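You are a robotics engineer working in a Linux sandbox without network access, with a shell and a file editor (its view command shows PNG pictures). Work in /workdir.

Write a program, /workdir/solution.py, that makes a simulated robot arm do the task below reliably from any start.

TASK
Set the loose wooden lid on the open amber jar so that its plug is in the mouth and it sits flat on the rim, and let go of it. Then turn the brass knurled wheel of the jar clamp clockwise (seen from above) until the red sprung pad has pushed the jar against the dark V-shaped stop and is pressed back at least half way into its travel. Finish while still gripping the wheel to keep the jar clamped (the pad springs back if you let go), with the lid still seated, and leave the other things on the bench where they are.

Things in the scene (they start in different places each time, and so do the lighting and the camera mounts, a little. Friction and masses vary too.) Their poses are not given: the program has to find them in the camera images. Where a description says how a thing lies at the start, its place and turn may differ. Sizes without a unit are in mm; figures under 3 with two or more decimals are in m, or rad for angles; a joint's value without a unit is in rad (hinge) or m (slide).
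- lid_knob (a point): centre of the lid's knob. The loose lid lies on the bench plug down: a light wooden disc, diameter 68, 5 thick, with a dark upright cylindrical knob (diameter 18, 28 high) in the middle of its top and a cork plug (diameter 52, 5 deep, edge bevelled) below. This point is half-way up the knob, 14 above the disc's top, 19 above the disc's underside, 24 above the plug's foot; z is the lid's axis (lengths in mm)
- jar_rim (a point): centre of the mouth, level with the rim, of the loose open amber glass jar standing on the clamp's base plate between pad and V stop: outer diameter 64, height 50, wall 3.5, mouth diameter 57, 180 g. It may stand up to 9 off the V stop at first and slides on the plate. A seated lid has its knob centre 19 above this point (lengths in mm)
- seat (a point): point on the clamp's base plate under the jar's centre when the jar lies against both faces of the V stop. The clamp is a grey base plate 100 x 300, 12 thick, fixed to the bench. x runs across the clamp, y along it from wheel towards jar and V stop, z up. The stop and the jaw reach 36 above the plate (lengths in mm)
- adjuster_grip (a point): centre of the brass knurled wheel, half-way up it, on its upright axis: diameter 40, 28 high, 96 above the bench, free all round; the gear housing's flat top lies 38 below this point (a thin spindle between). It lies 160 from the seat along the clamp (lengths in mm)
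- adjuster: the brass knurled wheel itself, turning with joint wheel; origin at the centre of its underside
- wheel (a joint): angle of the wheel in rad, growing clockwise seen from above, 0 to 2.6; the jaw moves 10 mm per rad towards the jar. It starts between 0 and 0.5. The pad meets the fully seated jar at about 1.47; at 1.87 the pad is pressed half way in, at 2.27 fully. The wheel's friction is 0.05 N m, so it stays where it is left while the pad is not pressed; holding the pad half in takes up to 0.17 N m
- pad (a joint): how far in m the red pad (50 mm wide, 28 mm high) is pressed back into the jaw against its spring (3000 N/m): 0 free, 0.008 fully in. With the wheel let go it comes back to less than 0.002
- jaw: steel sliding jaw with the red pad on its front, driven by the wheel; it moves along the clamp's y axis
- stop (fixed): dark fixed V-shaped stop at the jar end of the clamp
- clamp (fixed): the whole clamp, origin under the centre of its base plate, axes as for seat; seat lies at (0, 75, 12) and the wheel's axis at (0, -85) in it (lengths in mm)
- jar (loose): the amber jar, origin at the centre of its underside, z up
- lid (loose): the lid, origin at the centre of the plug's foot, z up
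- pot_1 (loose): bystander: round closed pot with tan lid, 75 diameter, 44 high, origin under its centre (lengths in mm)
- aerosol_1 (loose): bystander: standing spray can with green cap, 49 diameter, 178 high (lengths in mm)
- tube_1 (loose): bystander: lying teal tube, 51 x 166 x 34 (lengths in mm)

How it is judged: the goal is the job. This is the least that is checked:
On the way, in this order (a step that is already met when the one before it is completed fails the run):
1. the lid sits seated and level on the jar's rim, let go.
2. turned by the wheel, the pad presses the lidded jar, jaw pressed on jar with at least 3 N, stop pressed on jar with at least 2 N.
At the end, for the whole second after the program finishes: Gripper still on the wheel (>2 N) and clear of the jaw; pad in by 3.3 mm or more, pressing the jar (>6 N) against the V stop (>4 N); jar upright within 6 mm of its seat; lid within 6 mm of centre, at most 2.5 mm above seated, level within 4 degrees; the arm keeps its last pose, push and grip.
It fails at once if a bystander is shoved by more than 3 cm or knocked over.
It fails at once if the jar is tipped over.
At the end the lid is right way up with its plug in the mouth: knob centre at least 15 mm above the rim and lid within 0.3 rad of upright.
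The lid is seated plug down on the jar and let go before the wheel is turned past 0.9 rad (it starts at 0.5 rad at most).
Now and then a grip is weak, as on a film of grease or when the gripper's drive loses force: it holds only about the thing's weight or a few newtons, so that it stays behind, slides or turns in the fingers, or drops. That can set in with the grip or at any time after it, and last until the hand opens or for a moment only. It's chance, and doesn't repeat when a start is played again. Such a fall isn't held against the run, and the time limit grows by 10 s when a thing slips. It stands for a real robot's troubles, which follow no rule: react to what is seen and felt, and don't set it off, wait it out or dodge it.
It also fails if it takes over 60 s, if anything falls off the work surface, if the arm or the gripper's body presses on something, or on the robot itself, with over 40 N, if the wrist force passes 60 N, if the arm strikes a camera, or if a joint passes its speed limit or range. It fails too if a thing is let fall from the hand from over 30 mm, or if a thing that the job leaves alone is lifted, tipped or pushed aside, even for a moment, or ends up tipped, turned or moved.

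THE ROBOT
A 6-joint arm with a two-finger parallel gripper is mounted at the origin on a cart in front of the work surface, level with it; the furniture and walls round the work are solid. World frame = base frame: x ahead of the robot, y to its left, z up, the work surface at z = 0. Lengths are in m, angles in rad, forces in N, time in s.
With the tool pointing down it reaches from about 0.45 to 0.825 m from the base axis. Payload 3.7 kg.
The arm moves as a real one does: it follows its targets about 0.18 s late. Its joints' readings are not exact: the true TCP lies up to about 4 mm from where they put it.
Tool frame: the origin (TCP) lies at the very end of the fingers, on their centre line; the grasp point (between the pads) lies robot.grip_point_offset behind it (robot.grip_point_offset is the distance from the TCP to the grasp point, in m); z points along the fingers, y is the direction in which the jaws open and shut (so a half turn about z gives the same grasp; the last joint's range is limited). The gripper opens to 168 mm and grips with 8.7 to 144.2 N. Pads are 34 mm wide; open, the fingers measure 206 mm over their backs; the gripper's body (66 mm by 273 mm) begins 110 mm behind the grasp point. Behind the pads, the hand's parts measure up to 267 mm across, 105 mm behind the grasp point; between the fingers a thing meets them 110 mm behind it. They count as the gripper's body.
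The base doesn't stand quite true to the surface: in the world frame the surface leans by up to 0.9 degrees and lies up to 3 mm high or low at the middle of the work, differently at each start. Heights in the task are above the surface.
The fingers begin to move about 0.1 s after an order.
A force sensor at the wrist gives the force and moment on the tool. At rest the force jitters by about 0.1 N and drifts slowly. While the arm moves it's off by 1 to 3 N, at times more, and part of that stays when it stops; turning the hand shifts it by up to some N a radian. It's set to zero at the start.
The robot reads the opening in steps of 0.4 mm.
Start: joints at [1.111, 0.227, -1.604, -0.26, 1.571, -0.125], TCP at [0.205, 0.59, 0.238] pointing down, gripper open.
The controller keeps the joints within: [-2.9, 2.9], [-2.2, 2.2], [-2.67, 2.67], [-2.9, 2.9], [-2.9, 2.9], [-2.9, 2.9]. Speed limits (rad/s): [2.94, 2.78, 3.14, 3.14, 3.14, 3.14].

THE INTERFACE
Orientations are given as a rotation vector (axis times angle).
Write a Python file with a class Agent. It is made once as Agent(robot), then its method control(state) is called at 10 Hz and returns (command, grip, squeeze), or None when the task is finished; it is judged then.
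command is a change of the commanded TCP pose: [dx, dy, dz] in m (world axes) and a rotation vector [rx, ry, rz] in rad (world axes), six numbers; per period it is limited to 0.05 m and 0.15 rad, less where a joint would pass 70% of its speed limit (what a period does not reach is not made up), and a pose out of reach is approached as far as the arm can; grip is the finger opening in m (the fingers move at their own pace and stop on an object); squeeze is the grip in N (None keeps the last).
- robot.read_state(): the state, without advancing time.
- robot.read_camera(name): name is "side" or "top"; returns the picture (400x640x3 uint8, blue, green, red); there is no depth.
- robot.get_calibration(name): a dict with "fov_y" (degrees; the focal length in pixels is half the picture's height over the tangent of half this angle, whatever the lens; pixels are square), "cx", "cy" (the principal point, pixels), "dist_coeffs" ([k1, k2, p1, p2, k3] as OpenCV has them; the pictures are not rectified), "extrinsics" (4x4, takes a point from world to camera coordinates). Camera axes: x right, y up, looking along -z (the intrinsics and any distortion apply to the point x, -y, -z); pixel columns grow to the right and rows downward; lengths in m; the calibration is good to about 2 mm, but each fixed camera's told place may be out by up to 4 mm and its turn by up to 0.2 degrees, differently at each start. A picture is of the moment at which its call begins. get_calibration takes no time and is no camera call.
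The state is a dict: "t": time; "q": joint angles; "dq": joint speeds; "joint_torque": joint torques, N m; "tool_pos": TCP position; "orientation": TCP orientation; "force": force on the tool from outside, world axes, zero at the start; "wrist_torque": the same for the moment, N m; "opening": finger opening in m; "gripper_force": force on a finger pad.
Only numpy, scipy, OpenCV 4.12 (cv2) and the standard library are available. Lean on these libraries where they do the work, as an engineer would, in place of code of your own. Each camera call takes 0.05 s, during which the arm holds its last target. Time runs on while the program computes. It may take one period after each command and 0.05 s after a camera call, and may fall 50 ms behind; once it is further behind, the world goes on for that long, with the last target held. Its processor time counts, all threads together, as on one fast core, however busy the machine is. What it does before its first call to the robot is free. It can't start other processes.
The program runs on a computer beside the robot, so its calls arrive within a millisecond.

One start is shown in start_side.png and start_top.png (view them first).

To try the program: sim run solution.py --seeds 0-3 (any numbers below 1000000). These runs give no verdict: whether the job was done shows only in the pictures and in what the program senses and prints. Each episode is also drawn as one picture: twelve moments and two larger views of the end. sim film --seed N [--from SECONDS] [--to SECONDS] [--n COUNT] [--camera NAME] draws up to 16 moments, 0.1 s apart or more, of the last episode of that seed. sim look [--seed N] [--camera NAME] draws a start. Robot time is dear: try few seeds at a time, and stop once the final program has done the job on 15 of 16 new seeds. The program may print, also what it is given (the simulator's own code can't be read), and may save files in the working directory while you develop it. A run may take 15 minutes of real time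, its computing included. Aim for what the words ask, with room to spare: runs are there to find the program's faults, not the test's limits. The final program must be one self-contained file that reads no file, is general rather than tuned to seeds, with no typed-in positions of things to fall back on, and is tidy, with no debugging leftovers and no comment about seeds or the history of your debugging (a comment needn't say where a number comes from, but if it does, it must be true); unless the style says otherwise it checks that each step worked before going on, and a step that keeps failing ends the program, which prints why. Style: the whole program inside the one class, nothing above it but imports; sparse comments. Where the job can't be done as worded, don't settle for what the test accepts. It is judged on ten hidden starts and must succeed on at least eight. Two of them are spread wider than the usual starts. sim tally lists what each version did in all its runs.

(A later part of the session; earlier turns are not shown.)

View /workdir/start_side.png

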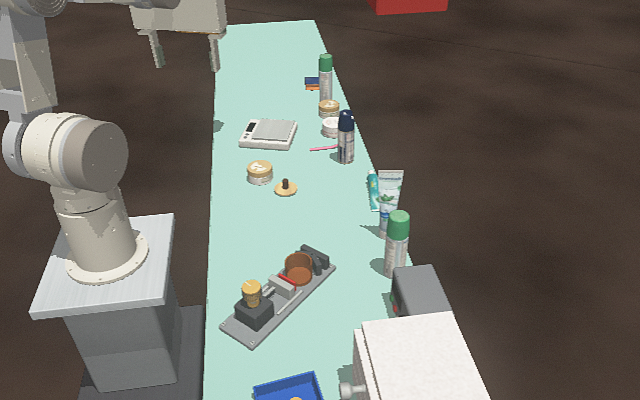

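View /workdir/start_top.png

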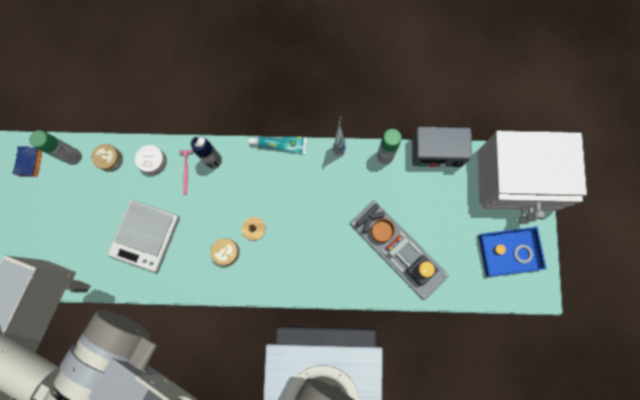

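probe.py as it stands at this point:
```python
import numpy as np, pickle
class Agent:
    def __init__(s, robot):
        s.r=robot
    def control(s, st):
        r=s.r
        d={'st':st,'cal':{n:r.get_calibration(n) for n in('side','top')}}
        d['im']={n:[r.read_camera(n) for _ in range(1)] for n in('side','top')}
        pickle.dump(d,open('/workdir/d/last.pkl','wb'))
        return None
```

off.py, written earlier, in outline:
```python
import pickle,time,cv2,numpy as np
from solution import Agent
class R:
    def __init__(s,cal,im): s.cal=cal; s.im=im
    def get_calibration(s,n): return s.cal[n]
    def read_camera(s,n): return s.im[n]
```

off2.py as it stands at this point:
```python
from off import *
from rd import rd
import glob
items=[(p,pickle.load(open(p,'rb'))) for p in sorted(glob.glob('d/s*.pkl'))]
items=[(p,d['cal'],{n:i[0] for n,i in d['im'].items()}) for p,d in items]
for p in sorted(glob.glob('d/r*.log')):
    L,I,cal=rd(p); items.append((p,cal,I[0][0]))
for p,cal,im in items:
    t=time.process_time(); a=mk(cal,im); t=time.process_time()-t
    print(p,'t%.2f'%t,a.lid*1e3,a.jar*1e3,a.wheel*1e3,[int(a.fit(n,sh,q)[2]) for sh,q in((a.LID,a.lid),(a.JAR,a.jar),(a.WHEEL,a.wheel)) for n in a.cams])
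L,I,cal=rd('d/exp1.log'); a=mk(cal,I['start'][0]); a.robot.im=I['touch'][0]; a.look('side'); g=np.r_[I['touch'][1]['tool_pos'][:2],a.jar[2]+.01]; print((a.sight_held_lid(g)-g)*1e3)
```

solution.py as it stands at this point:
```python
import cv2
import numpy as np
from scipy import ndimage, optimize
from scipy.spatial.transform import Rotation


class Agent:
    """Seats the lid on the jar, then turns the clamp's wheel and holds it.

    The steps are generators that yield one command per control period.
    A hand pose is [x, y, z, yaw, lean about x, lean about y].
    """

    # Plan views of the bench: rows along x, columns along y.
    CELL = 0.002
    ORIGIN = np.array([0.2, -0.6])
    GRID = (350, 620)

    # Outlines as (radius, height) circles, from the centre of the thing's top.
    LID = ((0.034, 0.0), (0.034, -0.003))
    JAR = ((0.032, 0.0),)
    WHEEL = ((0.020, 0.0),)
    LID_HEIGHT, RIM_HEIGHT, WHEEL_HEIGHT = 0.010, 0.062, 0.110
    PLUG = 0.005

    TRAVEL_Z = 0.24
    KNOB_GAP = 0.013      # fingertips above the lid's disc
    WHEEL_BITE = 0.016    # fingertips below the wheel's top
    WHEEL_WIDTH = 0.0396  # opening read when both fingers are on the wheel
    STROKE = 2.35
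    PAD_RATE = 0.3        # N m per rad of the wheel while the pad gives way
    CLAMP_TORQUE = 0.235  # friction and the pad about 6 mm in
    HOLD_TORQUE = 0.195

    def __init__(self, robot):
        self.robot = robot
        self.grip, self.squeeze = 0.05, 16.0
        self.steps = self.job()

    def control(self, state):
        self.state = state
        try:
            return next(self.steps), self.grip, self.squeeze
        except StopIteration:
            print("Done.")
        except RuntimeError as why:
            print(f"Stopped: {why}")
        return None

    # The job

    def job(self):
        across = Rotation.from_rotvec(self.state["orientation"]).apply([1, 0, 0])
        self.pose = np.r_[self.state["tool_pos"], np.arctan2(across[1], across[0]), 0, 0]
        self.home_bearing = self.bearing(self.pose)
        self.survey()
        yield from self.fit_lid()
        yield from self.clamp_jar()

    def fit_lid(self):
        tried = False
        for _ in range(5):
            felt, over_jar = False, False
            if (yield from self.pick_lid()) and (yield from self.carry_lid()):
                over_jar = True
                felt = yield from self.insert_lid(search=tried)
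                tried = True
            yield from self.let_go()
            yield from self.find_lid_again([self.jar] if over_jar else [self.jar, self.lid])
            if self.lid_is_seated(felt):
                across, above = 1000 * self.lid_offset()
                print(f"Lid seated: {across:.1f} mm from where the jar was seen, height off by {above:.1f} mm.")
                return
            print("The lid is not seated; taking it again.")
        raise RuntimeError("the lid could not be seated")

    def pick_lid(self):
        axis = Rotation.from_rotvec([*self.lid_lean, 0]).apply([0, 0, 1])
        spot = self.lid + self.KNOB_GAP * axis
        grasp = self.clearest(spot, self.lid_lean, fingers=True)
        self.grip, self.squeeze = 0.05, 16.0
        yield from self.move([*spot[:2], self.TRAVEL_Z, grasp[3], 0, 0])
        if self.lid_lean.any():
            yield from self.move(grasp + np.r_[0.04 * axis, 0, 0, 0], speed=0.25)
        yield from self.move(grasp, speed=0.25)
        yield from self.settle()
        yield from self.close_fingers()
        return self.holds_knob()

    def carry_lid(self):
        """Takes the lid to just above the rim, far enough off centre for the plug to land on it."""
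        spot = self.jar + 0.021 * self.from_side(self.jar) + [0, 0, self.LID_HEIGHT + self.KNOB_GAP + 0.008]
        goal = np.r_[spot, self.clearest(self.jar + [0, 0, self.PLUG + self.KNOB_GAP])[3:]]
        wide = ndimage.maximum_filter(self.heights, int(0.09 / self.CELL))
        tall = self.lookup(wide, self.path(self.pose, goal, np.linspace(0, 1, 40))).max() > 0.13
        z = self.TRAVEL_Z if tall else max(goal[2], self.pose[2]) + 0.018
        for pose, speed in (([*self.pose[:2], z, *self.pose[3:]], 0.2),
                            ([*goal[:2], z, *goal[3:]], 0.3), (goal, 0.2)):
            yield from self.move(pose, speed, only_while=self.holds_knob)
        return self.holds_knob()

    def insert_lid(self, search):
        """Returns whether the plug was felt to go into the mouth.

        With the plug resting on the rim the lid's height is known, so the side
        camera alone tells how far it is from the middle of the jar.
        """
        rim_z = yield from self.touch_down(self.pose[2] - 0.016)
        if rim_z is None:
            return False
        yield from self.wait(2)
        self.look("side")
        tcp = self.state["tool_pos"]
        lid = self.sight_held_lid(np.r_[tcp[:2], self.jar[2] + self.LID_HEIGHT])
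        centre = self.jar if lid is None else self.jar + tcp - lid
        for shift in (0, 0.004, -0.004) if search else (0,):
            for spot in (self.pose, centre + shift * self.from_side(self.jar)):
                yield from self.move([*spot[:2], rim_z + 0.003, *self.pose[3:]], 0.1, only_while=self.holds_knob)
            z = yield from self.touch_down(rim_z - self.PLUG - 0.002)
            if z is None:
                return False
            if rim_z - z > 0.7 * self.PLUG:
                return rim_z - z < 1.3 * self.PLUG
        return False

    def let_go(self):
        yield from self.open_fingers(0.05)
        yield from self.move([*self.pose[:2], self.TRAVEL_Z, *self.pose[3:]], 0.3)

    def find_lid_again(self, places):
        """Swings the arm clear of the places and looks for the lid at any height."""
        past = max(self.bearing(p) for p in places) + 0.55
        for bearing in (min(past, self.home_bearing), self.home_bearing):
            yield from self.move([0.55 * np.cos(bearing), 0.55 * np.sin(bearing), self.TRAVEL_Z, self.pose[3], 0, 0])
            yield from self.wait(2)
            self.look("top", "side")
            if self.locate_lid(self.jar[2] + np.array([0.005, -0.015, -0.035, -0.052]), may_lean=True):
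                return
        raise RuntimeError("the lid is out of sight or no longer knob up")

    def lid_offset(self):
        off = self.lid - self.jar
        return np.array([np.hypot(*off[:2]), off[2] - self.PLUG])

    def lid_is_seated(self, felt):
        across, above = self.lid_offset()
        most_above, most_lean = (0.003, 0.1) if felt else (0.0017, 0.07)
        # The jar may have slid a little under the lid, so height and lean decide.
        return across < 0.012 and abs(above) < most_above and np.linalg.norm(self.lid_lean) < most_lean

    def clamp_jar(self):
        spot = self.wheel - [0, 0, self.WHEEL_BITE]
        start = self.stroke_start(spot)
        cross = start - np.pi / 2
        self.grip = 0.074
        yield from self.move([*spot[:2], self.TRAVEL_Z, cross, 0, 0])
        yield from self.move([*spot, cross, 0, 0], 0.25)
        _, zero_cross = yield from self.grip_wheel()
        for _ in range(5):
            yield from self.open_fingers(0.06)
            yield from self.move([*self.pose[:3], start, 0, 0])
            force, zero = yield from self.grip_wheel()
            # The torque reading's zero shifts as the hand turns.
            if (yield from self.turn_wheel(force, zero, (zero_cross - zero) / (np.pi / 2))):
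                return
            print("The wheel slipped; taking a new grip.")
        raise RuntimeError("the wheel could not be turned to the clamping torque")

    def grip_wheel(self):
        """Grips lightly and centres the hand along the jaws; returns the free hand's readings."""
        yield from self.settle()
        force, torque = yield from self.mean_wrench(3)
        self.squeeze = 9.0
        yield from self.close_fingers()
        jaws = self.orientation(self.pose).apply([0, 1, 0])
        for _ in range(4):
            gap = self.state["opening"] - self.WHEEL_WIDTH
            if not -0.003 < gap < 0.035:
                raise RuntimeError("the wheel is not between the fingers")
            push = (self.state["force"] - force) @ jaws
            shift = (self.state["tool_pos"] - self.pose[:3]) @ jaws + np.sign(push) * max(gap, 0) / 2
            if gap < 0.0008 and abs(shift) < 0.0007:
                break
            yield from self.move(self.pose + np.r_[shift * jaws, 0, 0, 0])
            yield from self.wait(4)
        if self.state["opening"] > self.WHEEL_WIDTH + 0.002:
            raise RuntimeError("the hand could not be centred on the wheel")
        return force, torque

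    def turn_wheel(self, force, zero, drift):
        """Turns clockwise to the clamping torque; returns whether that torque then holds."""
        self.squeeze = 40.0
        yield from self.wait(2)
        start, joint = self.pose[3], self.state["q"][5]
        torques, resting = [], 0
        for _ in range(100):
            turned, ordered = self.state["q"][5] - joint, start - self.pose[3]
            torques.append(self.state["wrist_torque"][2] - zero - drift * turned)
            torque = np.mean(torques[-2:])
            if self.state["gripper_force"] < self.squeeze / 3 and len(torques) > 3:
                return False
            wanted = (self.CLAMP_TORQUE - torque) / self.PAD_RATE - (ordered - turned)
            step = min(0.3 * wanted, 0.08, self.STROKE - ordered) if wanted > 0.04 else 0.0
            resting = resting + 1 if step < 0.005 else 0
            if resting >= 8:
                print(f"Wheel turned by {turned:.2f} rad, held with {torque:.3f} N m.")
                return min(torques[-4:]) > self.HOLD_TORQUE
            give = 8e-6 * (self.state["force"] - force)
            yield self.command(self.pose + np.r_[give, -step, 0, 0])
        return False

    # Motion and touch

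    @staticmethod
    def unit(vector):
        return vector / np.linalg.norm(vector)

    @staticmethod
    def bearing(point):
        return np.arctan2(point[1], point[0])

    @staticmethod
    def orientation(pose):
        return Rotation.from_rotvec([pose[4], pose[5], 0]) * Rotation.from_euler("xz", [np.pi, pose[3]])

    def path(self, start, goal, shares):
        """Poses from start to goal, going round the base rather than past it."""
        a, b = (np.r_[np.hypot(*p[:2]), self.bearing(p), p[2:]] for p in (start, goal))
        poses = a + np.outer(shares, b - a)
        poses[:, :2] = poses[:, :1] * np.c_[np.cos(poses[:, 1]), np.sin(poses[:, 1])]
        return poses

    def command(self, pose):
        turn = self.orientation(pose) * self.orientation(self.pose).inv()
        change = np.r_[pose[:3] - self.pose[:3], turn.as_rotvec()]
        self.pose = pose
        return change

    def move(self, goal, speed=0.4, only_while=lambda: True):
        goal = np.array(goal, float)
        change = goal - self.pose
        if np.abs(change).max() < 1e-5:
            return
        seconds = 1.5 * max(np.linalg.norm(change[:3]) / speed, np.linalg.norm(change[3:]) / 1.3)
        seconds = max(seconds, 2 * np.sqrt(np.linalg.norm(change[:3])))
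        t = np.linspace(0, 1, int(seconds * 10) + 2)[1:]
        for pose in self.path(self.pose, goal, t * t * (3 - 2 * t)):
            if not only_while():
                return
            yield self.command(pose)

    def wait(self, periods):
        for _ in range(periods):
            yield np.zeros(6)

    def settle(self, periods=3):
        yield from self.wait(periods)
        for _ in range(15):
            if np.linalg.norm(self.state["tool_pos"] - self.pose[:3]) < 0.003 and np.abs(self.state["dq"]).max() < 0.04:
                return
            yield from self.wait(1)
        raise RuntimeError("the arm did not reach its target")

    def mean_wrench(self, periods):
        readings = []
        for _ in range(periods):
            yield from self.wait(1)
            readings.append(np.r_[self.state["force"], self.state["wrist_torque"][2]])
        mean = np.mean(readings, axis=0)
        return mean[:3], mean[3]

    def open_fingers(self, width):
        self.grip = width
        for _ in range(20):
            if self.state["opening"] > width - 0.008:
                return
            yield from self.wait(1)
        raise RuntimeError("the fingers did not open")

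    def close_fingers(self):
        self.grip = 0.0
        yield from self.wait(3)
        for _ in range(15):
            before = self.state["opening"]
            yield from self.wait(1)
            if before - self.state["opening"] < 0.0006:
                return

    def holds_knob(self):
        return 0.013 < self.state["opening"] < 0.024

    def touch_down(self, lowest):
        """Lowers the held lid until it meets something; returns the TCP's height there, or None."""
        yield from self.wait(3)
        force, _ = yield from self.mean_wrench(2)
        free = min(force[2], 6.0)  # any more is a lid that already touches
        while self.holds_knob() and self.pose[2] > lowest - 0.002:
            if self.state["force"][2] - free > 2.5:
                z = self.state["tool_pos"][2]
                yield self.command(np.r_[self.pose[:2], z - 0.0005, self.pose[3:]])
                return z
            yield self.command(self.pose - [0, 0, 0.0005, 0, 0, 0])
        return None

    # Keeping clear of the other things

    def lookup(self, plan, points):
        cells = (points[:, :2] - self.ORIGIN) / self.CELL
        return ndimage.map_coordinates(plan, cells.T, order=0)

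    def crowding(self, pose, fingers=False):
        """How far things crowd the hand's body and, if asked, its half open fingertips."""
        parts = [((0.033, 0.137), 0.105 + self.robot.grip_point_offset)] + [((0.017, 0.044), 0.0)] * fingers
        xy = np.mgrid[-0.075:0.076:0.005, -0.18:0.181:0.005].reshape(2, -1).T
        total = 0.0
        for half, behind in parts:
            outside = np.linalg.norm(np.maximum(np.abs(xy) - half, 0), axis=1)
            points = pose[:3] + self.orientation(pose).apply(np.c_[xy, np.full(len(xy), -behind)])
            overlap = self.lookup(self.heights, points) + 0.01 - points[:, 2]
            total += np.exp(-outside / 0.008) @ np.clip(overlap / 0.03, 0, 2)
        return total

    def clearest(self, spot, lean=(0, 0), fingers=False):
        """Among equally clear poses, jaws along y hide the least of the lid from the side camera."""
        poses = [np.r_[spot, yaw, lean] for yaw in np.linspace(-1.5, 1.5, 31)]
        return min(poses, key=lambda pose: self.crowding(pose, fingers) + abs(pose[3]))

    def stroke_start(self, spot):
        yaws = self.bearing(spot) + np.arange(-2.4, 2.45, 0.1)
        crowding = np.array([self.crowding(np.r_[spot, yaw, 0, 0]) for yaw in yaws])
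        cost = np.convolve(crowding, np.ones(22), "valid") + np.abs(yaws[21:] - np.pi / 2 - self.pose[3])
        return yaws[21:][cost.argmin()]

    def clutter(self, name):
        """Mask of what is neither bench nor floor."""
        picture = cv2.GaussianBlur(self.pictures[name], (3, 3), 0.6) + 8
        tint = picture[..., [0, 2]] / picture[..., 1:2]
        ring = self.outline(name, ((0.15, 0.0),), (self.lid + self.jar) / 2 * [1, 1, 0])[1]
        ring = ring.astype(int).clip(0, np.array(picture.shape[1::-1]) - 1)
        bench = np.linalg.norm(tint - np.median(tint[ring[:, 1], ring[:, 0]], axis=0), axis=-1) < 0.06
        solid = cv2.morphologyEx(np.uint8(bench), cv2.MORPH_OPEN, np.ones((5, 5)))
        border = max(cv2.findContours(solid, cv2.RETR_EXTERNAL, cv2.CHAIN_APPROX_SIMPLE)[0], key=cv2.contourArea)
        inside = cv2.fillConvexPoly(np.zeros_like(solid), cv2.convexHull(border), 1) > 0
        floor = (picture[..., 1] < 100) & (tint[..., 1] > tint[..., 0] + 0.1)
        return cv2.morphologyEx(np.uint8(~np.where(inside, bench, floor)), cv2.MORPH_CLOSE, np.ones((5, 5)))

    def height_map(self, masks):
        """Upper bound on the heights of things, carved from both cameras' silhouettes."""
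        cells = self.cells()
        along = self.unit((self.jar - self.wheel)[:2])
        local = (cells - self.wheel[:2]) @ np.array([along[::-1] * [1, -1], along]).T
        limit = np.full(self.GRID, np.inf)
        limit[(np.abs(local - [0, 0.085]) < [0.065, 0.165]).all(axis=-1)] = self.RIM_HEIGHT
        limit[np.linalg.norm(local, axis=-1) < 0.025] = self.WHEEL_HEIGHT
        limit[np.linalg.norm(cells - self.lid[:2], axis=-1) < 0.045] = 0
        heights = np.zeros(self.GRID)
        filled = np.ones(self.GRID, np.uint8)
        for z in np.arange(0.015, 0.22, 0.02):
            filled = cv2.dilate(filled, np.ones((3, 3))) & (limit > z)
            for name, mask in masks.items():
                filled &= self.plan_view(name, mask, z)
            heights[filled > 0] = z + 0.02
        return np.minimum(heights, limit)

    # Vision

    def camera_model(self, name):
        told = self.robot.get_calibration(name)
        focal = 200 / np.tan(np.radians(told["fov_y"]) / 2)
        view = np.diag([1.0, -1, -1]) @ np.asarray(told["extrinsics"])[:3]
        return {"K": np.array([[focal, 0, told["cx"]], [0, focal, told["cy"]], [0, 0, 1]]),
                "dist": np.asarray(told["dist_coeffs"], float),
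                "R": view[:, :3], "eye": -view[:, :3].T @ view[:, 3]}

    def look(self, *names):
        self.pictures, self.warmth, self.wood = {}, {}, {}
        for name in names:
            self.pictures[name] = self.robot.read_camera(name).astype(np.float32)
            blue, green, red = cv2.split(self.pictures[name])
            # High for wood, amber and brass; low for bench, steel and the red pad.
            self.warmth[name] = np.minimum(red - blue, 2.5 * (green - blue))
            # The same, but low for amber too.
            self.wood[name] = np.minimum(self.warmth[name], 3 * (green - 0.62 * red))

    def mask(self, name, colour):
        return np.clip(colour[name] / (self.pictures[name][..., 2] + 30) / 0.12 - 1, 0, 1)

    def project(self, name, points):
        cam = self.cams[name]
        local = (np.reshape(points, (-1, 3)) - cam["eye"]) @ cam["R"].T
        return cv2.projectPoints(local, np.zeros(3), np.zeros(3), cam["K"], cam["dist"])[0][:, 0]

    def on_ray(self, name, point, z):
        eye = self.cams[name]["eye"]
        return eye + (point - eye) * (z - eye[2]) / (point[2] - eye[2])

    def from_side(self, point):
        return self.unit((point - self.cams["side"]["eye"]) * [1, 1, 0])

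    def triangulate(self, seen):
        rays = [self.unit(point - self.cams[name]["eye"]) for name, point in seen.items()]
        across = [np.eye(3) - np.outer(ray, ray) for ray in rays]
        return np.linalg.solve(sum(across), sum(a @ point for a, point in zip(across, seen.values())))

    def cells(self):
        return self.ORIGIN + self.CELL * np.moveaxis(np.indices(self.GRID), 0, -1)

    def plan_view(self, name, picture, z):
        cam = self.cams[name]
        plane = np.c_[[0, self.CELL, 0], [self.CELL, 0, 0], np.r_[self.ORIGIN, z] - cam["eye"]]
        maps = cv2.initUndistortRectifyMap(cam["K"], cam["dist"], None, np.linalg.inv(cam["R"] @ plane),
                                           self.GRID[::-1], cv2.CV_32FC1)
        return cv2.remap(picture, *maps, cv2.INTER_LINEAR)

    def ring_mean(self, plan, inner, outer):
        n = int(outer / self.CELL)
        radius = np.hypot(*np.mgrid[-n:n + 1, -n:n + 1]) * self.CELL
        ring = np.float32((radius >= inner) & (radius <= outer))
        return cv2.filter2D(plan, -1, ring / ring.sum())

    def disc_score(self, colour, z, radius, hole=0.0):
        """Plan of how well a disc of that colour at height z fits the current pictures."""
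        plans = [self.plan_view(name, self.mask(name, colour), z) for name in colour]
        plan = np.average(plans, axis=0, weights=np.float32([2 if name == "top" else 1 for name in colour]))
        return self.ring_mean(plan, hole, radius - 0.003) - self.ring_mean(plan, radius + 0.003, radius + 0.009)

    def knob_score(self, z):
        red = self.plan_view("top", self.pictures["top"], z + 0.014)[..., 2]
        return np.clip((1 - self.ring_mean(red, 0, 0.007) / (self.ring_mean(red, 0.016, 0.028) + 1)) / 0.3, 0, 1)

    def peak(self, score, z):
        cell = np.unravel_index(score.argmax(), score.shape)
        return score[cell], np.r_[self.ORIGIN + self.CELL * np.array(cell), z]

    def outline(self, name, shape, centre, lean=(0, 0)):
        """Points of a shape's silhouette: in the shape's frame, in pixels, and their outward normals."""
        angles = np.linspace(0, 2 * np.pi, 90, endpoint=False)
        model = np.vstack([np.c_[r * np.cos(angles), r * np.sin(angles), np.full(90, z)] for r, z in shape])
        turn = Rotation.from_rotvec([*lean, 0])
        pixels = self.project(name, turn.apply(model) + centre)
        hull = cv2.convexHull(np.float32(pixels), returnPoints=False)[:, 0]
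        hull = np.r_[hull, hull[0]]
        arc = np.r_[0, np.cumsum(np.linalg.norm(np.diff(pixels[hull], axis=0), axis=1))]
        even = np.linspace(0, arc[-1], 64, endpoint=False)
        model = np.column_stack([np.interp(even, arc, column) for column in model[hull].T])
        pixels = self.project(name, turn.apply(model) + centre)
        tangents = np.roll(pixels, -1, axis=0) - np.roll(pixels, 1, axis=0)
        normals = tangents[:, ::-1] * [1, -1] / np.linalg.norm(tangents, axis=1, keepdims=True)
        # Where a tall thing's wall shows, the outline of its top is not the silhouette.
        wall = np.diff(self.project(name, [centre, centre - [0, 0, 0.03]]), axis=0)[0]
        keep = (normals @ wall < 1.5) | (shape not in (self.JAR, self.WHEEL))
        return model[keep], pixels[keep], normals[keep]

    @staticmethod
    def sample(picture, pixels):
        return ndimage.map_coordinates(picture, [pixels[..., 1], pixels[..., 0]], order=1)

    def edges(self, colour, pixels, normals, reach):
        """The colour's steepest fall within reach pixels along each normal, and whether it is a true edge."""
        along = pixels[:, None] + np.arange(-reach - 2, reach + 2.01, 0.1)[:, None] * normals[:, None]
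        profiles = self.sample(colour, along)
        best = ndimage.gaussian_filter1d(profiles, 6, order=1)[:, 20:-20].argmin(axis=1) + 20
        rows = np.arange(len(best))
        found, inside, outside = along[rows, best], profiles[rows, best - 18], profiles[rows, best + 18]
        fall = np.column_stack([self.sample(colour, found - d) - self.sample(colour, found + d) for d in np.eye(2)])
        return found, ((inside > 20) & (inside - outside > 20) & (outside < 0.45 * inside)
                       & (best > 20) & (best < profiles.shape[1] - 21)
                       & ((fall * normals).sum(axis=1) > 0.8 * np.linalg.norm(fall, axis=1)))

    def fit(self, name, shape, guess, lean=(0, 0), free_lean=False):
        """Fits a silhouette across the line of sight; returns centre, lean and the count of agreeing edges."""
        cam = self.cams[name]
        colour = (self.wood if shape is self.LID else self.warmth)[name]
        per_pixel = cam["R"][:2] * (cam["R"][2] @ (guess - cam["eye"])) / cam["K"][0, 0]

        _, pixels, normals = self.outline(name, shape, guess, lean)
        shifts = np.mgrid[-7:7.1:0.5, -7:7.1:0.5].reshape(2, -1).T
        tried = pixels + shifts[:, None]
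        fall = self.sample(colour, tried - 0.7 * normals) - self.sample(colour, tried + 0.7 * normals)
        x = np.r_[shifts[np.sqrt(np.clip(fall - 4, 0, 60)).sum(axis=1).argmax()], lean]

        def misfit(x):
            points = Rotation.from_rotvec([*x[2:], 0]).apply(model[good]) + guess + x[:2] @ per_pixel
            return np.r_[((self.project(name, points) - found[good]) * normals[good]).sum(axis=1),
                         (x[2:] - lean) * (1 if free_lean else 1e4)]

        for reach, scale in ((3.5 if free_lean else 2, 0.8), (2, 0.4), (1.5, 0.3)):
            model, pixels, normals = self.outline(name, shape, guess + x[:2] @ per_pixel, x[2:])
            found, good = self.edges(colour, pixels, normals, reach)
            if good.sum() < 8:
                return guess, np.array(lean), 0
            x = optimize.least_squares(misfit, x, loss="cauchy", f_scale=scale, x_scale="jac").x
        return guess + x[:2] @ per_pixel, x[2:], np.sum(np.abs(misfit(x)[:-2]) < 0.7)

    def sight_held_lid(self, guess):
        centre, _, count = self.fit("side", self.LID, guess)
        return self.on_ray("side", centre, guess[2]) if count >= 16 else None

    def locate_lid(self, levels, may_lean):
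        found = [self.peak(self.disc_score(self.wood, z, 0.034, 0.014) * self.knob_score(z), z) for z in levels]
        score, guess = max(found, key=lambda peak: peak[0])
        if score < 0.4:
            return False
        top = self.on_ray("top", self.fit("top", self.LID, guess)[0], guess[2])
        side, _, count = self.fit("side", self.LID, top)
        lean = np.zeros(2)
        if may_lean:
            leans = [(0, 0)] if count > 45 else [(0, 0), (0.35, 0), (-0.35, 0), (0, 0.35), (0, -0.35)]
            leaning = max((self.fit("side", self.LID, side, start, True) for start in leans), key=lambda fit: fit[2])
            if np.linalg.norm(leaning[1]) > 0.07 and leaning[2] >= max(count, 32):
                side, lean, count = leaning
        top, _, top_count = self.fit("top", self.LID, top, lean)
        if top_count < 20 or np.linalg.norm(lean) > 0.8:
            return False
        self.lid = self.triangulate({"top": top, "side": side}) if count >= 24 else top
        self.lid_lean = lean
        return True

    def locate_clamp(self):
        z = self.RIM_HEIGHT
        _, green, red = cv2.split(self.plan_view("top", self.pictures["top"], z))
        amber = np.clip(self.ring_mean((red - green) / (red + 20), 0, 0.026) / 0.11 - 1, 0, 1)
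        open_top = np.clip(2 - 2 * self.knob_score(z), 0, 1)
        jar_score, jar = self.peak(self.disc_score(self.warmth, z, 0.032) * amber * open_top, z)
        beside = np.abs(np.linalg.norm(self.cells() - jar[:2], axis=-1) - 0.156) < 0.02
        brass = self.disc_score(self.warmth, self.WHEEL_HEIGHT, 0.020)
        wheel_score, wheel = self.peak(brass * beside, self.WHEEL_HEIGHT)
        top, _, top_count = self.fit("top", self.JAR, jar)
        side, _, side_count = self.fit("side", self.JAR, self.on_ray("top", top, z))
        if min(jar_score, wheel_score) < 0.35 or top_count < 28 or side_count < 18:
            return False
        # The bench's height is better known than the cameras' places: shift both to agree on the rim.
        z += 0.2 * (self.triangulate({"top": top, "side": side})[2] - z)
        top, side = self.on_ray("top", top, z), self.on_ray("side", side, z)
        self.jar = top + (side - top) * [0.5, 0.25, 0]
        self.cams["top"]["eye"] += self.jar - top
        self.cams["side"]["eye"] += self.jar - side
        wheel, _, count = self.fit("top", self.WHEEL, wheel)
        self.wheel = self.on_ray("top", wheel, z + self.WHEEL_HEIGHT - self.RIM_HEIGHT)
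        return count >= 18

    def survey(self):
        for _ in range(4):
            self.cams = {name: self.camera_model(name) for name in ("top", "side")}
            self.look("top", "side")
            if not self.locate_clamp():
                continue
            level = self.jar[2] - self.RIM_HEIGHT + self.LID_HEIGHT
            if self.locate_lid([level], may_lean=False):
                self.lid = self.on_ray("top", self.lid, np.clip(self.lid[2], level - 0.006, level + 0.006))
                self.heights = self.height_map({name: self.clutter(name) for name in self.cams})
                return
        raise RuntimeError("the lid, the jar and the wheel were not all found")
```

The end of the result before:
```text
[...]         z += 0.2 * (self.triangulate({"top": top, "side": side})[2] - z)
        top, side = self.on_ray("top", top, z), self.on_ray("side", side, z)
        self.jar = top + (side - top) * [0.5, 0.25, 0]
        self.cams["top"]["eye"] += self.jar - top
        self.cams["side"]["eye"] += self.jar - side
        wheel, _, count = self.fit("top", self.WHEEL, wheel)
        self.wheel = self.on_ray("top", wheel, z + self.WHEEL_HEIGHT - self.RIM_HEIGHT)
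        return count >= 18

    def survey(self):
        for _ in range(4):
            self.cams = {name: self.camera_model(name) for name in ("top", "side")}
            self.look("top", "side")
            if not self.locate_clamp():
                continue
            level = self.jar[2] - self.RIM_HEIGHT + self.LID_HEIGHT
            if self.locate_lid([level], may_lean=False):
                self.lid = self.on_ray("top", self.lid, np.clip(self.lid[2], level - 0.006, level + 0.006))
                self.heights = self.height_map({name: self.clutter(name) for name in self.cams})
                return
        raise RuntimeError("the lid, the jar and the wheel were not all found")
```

```bash
cd /workdir; for s in $(seq 28 120); do f=$(sim look --seed $s --camera top | sed 's/picture: //'); mv $f L/top_$s.png; done
for s in 39 41 71; do sim run probe.py --seeds $s | head -1; mv d/last.pkl d/s$s.pkl; done
cat > marg.py <<'E'
from off import *
cal=pickle.load(open('d/s1.pkl','rb'))['cal']; rows=[]
for s in range(4,121):
    a=Agent(R(cal,{'top':cv2.imread(f'L/top_{s}.png')})); a.cams={'top':a.camera_model('top')}; a.look('top')
    z=.062;_,g,r=cv2.split(a.plan_view('top',a.pictures['top'],z))
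    am=a.ring_mean((r-g)/(r+20),0,.026); J=a.disc_score(a.warmth,z,.032)*np.clip(am/.11-1,0,1)*np.clip(2-2*a.knob_score(z),0,1)
    js,j=a.peak(J,z); d=np.linalg.norm(a.cells()-j[:2],axis=-1); j2=(J*(d>.05)).max()
    ws,w=a.peak(a.disc_score(a.warmth,.11,.02)*(abs(d-.156)<.02),.11)
    Ls=a.disc_score(a.wood,.01,.034,.014)*a.knob_score(.01); ls,l=a.peak(Ls,.01); l2=(Ls*(np.linalg.norm(a.cells()-l[:2],axis=-1)>.05)).max()
    fj,fw,fl=a.fit('top',a.JAR,j),a.fit('top',a.WHEEL,w),a.fit('top',a.LID,l)
    rows.append([s,js,j2,ws,ls,l2,fj[2],fw[2],fl[2],np.linalg.norm((a.on_ray('top',fj[0],.062)-a.on_ray('top',fw[0],.11))[:2])*1e3,am.ravel()[J.argmax()]])
rows=np.array(rows); np.set_printoptions(precision=2)
print('seed js j2 ws ls l2 nj nw nl D amber');print(rows.min(0));print(rows.max(0))
for c,sg in((1,1),(2,-1),(3,1),(4,1),(5,-1),(6,1),(7,1),(8,1)): print(c,rows[np.argsort(sg*rows[:,c])[:2]])
E
OMP_NUM_THREADS=1 python3 marg.py; python3 off2.py | grep -E 's(39|41|71)'
```

```text
seed 39: ran (1.4 s)
seed 41: ran (1.4 s)
seed 71: ran (1.4 s)
seed js j2 ws ls l2 nj nw nl D amber
[  4.     0.27   0.     0.64   0.93   0.17  23.    41.    33.   146.99   0.15]
[120.     1.     0.48   1.     1.     0.36  64.    64.    64.   157.39   0.38]
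1 [[ 31.     0.27   0.04   0.64   0.99   0.25  47.    43.    49.   149.41   0.2 ]
 [ 71.     0.27   0.02   1.     0.98   0.17  23.    45.    45.   148.37   0.15]]
2 [[111.     0.94   0.48   0.93   1.     0.33  57.    43.    64.   154.09   0.34]
 [112.     0.96   0.39   0.97   0.98   0.36  48.    44.    43.   153.14   0.34]]
3 [[ 31.     0.27   0.04   0.64   0.99   0.25  47.    43.    49.   149.41   0.2 ]
 [111.     0.94   0.48   0.93   1.     0.33  57.    43.    64.   154.09   0.34]]
4 [[115.     0.97   0.06   0.99   0.93   0.24  43.    43.    64.   151.63   0.31]
 [  6.     0.99   0.09   1.     0.94   0.18  56.    53.    43.   149.52   0.23]]
5 [[112.     0.96   0.39   0.97   0.98   0.36  48.    44.    43.   153.14   0.34]
 [ 41.     1.     0.15   0.99   0.99   0.36  60.    44.    48.   153.38   0.27]]
6 [[ 71.     0.27   0.02   1.     0.98   0.17  23.    45.    45.   148.37   0.15]
 [ 62.     0.98   0.32   0.98   0.99   0.19  37.    44.    49.   150.94   0.32]]
7 [[ 44.     0.9    0.33   0.97   0.99   0.23  44.    41.    60.   152.57   0.35]
 [ 92.     0.96   0.15   0.99   0.99   0.2   43.    41.    42.   148.34   0.31]]
8 [[ 54.     0.83   0.02   1.     0.96   0.2   48.    45.    33.   152.61   0.21]
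 [  5.     1.     0.05   0.98   0.97   0.18  59.    64.    34.   153.2    0.29]]
d/s39.pkl t0.73 [421.2 277.7  15.3] [ 412.  -128.4   61.7] [ 409.1 -284.9  109.7] [64, 58, 59, 29, 41, 34]
d/s41.pkl t0.65 [499.7 201.3   6.6] [464.1 -79.2  62.2] [ 527.8 -220.8  110.2] [64, 58, 50, 33, 43, 34]
Traceback (most recent call last):
  File "/workdir/off2.py", line 9, in <module>
    t=time.process_time(); a=mk(cal,im); t=time.process_time()-t
                             ~~^^^^^^^^
  File "/workdir/off.py", line 10, in mk
    a=Agent(R(cal,im)); a.cams={n:a.camera_model(n) for n in('top','side')}; a.survey(); return a
                                                                             ~~~~~~~~^^
  File "/workdir/solution.py", line 553, in survey
    raise RuntimeError("the lid, the jar and the wheel were not all found")
RuntimeError: the lid, the jar and the wheel were not all found
```

```bash
cd /workdir; python3 - <<'E'
from off import *
cal=pickle.load(open('d/s1.pkl','rb'))['cal']; T=[]
for s in (31,71,54,5,111,62):
    im=cv2.imread(f'L/top_{s}.png'); a=Agent(R(cal,{'top':im})); a.look('top')
    c=lambda x:cv2.resize(x[140:280,190:470],None,fx=2.3,fy=2.3,interpolation=cv2.INTER_NEAREST)
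    g=lambda x:cv2.cvtColor(np.clip(x*2+60,0,255).astype(np.uint8),8)
    T.append(np.hstack([c(im),c(g(a.warmth['top'])),c(g(a.wood['top']))]))
cv2.imwrite('m.png',np.vstack(T))
E
```

View /workdir/m.png

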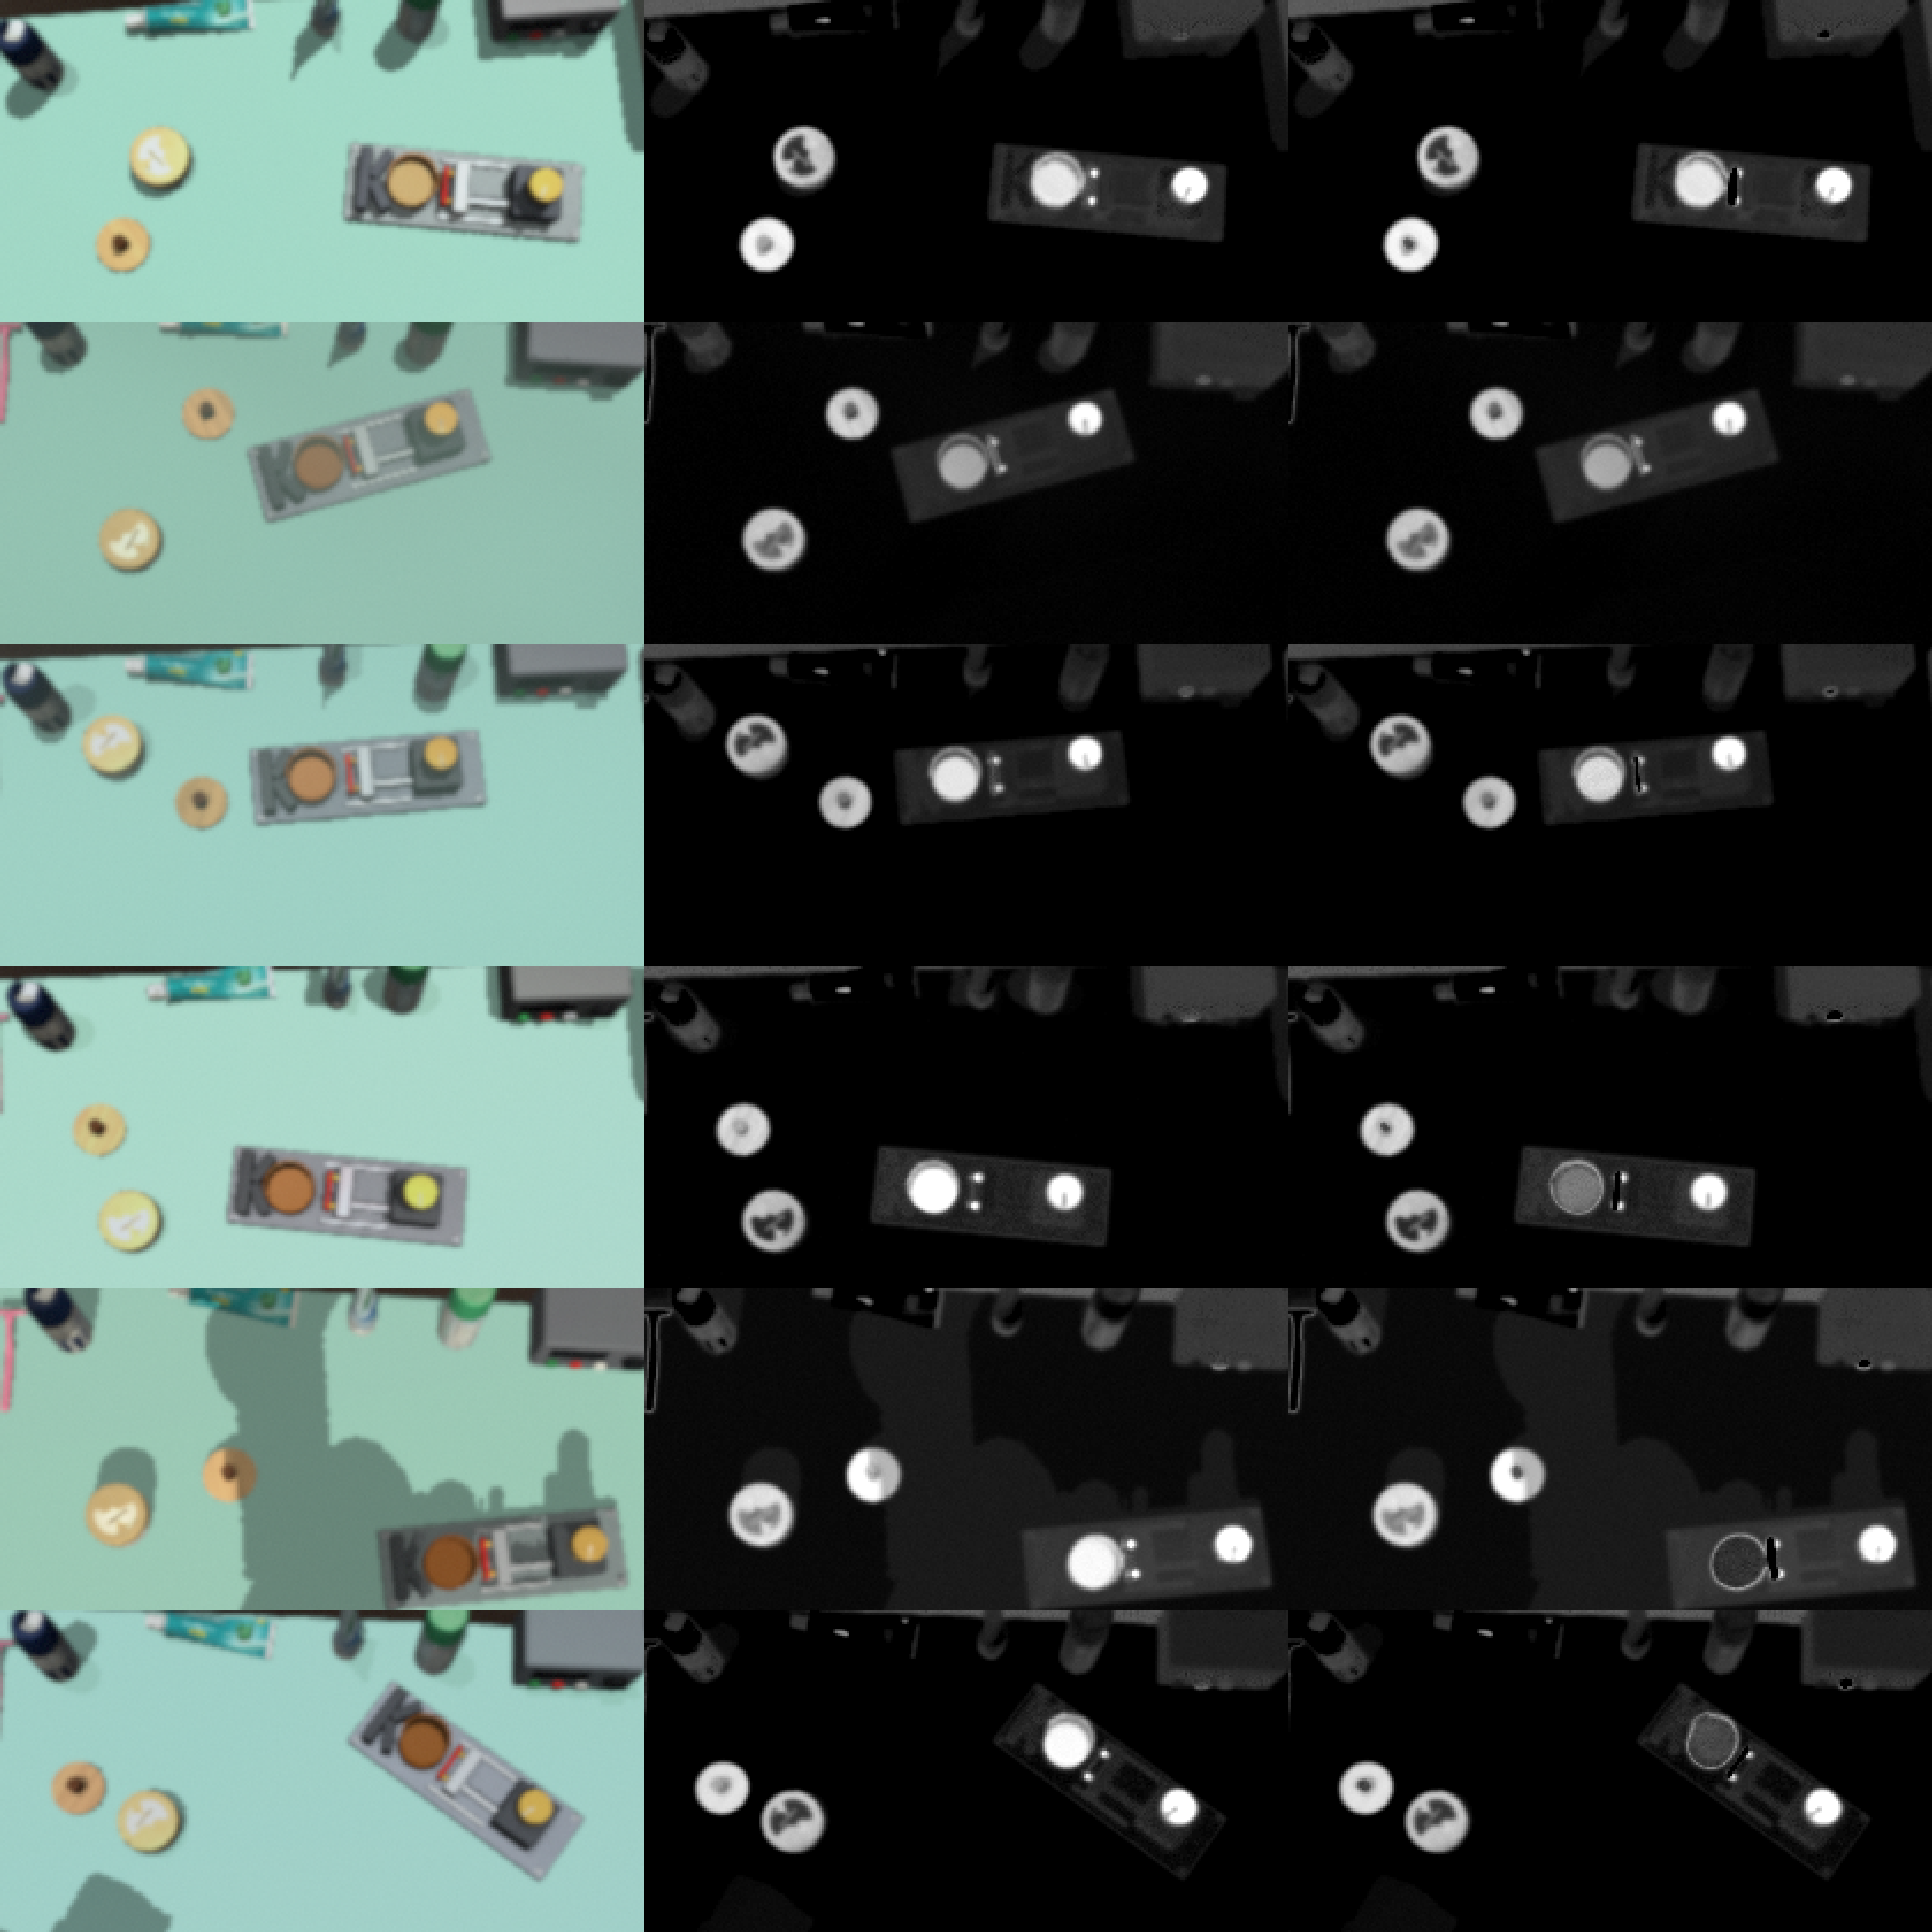

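```bash
cd /workdir; cp solution.py sol_prev.py; python3 - <<'E'
t=open('solution.py').read()
def rep(a,b,n=1):
    global t
    assert t.count(a)==n,a
    t=t.replace(a,b)
def span(a,b,new):
    global t
    i=t.index(a); j=t.index(b,i); t=t[:i]+new+t[j:]
rep("""    JAR = ((0.032, 0.0),)
""","""    JAR = ((0.032, 0.0),)
    JAR_FLOOR = ((0.029, -0.046),)
""")
rep("(inside > 20) & (inside - outside > 20) & (outside < 0.45 * inside)","(inside > 8) & (inside - outside > 12) & (outside < 0.55 * inside)")
rep("free_lean=False):","free_lean=False, search=7):")
rep("np.mgrid[-7:7.1:0.5, -7:7.1:0.5]","np.mgrid[-search:search + 0.1:0.5, -search:search + 0.1:0.5]")
rep("""        x = np.r_[shifts[np.sqrt(np.clip(fall - 4, 0, 60)).sum(axis=1).argmax()], lean]
""","""        # Unknowns: the shift in pixels, the lean, and how far the top camera's blur moves the edges inwards.
        x = np.r_[shifts[np.sqrt(np.clip(fall - 4, 0, 60)).sum(axis=1).argmax()], lean, 0]
        stiffness = np.array([1 if free_lean else 1e4] * 2 + [1 if name == "top" else 1e4])
""")
span("        def misfit(x):","    def sight_held_lid",'''        def misfit(x):
            points = Rotation.from_rotvec([*x[2:4], 0]).apply(model[good]) + guess + x[:2] @ per_pixel
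            return np.r_[((self.project(name, points) - found[good]) * normals[good]).sum(axis=1) - x[4],
                         (x[2:] - [*lean, 0]) * stiffness]

        for reach, scale in ((3.5 if free_lean else 2, 0.8), (2, 0.4), (1.5, 0.3)):
            model, pixels, normals = self.outline(name, shape, guess + x[:2] @ per_pixel, x[2:4])
            found, good = self.edges(colour, pixels, normals, reach)
            if good.sum() < 8:
                return guess, np.array(lean), 0
            x = optimize.least_squares(misfit, x, loss="cauchy", f_scale=scale, x_scale="jac").x
        return guess + x[:2] @ per_pixel, x[2:4], np.sum(np.abs(misfit(x)[:-3]) < 0.7)

''')
span("        _, green, red = cv2.split(self.plan_view","        beside =",'''        _, green, red = cv2.split(self.plan_view("top", self.pictures["top"], z))
        greenness = np.maximum(green - red, 0) / (green + 20)
        on_plate = np.clip(3 - 4 * self.ring_mean(greenness, 0.036, 0.044) / np.percentile(greenness, 70), 0, 1)
        open_top = np.clip(2 - 2 * self.knob_score(z), 0, 1)
        jar_score, jar = self.peak(self.disc_score(self.warmth, z, 0.032) * on_plate * open_top, z)
''')
rep('''        top, _, top_count = self.fit("top", self.JAR, jar)
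''','''        # From above, the jar's bright floor is easier to find than its rim.
        top, _, top_count = self.fit("top", self.JAR, self.fit("top", self.JAR_FLOOR, jar)[0], search=0.5)
''')
rep("top_count < 28 or side_count < 18","min(top_count, side_count) < 18")
open('solution.py','w').write(t)
m=open('marg.py').read()
m=m.replace("am=a.ring_mean((r-g)/(r+20),0,.026);","gr=np.maximum(g-r,0)/(g+20); am=a.ring_mean(gr,.036,.044)/np.percentile(gr,70);").replace("np.clip(am/.11-1,0,1)","np.clip(3-4*am,0,1)")
m=m.replace("fj,fw,fl=a.fit('top',a.JAR,j)","ff=a.fit('top',a.JAR_FLOOR,j); fj,fw,fl=a.fit('top',a.JAR,ff[0],search=.5)").replace("am.ravel()[J.argmax()]]","am.ravel()[J.argmax()],ff[2],np.linalg.norm(a.on_ray('top',ff[0],.062)-a.on_ray('top',fj[0],.062))*1e3]").replace("(8,1))","(8,1),(11,1),(12,-1))")
open('marg.py','w').write(m)
E
OMP_NUM_THREADS=1 python3 marg.py; OMP_NUM_THREADS=1 python3 off2.py
```

```text
seed js j2 ws ls l2 nj nw nl D amber
[  4.     0.84   0.43   0.93   0.93   0.17  40.    41.    64.   147.04   0.07  35.     0.36]
[120.     1.     0.67   1.     1.     0.36  64.    64.    64.   157.08   0.41  61.     4.22]
1 [[ 71.     0.84   0.52   1.     0.98   0.17  41.    44.    64.   149.05   0.31  60.     1.98]
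 [ 44.     0.9    0.63   0.97   0.99   0.23  48.    41.    64.   151.89   0.14  37.     1.22]]
2 [[ 14.     0.96   0.67   0.94   1.     0.22  63.    43.    64.   155.19   0.15  39.     2.08]
 [111.     0.94   0.66   0.93   1.     0.33  56.    43.    64.   153.49   0.18  37.     3.19]]
3 [[111.     0.94   0.66   0.93   1.     0.33  56.    43.    64.   153.49   0.18  37.     3.19]
 [ 14.     0.96   0.67   0.94   1.     0.22  63.    43.    64.   155.19   0.15  39.     2.08]]
4 [[115.     0.97   0.59   0.99   0.93   0.24  44.    43.    64.   151.53   0.26  52.     1.88]
 [  6.     0.99   0.54   1.     0.94   0.18  57.    53.    64.   149.6    0.28  52.     1.8 ]]
5 [[112.     0.96   0.64   0.97   0.98   0.36  47.    44.    64.   153.03   0.19  41.     1.58]
 [ 41.     1.     0.58   0.99   0.99   0.36  62.    44.    64.   153.3    0.3   50.     2.48]]
6 [[ 62.     0.98   0.62   0.98   0.99   0.19  40.    44.    64.   150.73   0.21  56.     2.48]
 [ 71.     0.84   0.52   1.     0.98   0.17  41.    44.    64.   149.05   0.31  60.     1.98]]
7 [[ 44.     0.9    0.63   0.97   0.99   0.23  48.    41.    64.   151.89   0.14  37.     1.22]
 [ 92.     0.96   0.59   0.99   0.99   0.2   43.    41.    64.   148.26   0.24  54.     1.74]]
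8 [[  4.     0.99   0.62   0.98   0.98   0.3   44.    44.    64.   153.64   0.3   53.     2.61]
 [  5.     1.     0.62   0.98   0.97   0.18  64.    64.    64.   153.31   0.07  44.     1.82]]
11 [[ 87.     0.96   0.6    0.98   0.99   0.29  50.    43.    64.   149.89   0.19  35.     0.66]
 [ 74.     0.95   0.64   0.96   0.99   0.21  48.    46.    64.   155.42   0.28  35.     0.93]]
12 [[117.     0.99   0.62   0.97   0.98   0.23  57.    47.    64.   150.68   0.27  40.     4.22]
 [ 65.     0.99   0.59   0.99   0.99   0.25  63.    64.    64.   148.98   0.21  41.     3.81]]
d/s0.pkl t1.24 [606.6 167.   13.1] [ 559.5 -115.5   62.5] [ 500.  -262.   110.5] [64, 59, 46, 33, 42, 34]
d/s1.pkl t1.13 [460.9 366.7   8. ] [514.   -4.9  60.5] [ 513.3 -156.8  108.5] [64, 60, 55, 34, 47, 33]
d/s11.pkl t0.90 [426.2 136.    9.3] [ 494.2 -187.6   62. ] [ 370.9 -282.6  110. ] [64, 58, 44, 34, 43, 34]
d/s16.pkl t1.16 [506.9 301.2   9. ] [591.1  56.8  62.2] [622.2 -97.2 110.2] [64, 58, 45, 34, 42, 33]
d/s19.pkl t1.15 [442.3 296.4   9.2] [601.   91.6  61.5] [561.7 -62.  109.5] [64, 59, 43, 33, 45, 33]
d/s20.pkl t0.89 [519.6 236.5   4.2] [ 488.2 -121.8   62. ] [ 510.2 -274.2  110. ] [64, 59, 49, 34, 42, 34]
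d/s23.pkl t0.74 [585.6 155.8  10.5] [ 567.1 -120.    63.1] [ 554.8 -274.7  111.1] [64, 59, 44, 33, 41, 33]
d/s24.pkl t0.76 [617.9 128.1  10.7] [ 429.4 -122.7   59.2] [ 439.8 -278.9  107.2] [64, 58, 58, 34, 44, 34]
d/s25.pkl t0.74 [442.7 161.8  11.7] [ 489.3 -129.    63.4] [ 513.7 -278.9  111.4] [64, 58, 46, 34, 42, 34]
d/s39.pkl t1.41 [421.3 277.7  15.3] [ 412.  -128.5   61.7] [ 408.4 -284.4  109.7] [64, 59, 60, 34, 45, 34]
d/s41.pkl t1.14 [499.7 201.3   6.6] [464.2 -79.2  62.2] [ 527.2 -220.5  110.2] [64, 58, 50, 33, 43, 34]
d/s6.pkl t0.84 [579.6 306.6  10.5] [452.    2.2  63.2] [ 445.2 -151.2  111.2] [64, 60, 61, 33, 53, 34]
d/s71.pkl t0.84 [590.9 148.7   8.9] [528.8   2.4  61.3] [ 577.9 -140.9  109.3] [64, 59, 38, 34, 42, 33]
d/s8.pkl t0.68 [480.6 301.9   8.2] [542.6 -39.1  61. ] [ 562.7 -192.5  109. ] [64, 58, 47, 34, 42, 34]
d/r11728.log t1.33 [493.8 300.9   8. ] [508.6 -46.8  61.9] [ 415.  -174.2  109.9] [64, 58, 46, 34, 49, 34]
d/r17225.log t1.09 [606.6 167.   13.2] [ 559.4 -115.4   62.5] [ 500.  -262.   110.5] [64, 59, 46, 33, 42, 34]
d/r17508.log t1.08 [530.4 349.8   3.4] [ 451.4 -174.7   61.4] [ 529.8 -305.9  109.4] [64, 59, 46, 34, 41, 34]
d/r17775.log t0.80 [617.9 128.1  10.8] [ 429.4 -122.5   59.2] [ 439.6 -278.8  107.2] [64, 59, 59, 34, 44, 34]
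d/r19807.log t0.87 [550.8 307.4   5.4] [561.8  39.2  62.2] [ 574.3 -116.5  110.2] [64, 42, 45, 34, 43, 34]
d/r23566.log t0.58 [442.7 161.8  11.6] [ 489.3 -129.    63.4] [ 513.7 -278.9  111.4] [64, 58, 47, 34, 42, 34]
d/r33261.log t0.59 [585.6 155.8  10.5] [ 567.1 -119.9   63.1] [ 554.7 -274.6  111.1] [64, 59, 44, 33, 41, 33]
d/r3528.log t0.59 [426.3 136.1   9.3] [ 494.2 -187.7   62. ] [ 370.9 -282.7  110. ] [64, 59, 44, 34, 43, 34]
d/r3788.log t0.58 [442.3 296.6   9. ] [600.9  91.5  61.5] [561.9 -62.  109.5] [64, 59, 43, 33, 45, 33]
d/r43436.log t0.60 [328.6 321.6  11. ] [488.6 -75.7  61.2] [ 552.  -214.6  109.2] [64, 58, 47, 34, 42, 33]
d/r5513.log t0.87 [620.8 169.2  12.1] [592.2  14.7  63.9] [ 627.  -139.2  111.9] [64, 60, 46, 34, 42, 34]
d/r5527.log t1.04 [460.9 366.7   8.1] [514.   -4.8  60.5] [ 513.4 -156.9  108.5] [64, 60, 54, 34, 47, 33]
d/r5866.log t1.15 [514.9 232.1  12.5] [429.8 -30.3  62.4] [ 557.2 -115.3  110.4] [64, 59, 64, 34, 44, 34]
d/r7019.log t1.01 [519.6 236.5   4.2] [ 488.1 -121.7   61.9] [ 510.4 -274.2  109.9] [64, 60, 49, 34, 42, 34]
d/r9682.log t1.14 [507.  301.2   8.8] [591.1  56.8  62.2] [622.1 -97.1 110.2] [64, 58, 45, 34, 42, 33]
[1.1 0.  0. ]
```

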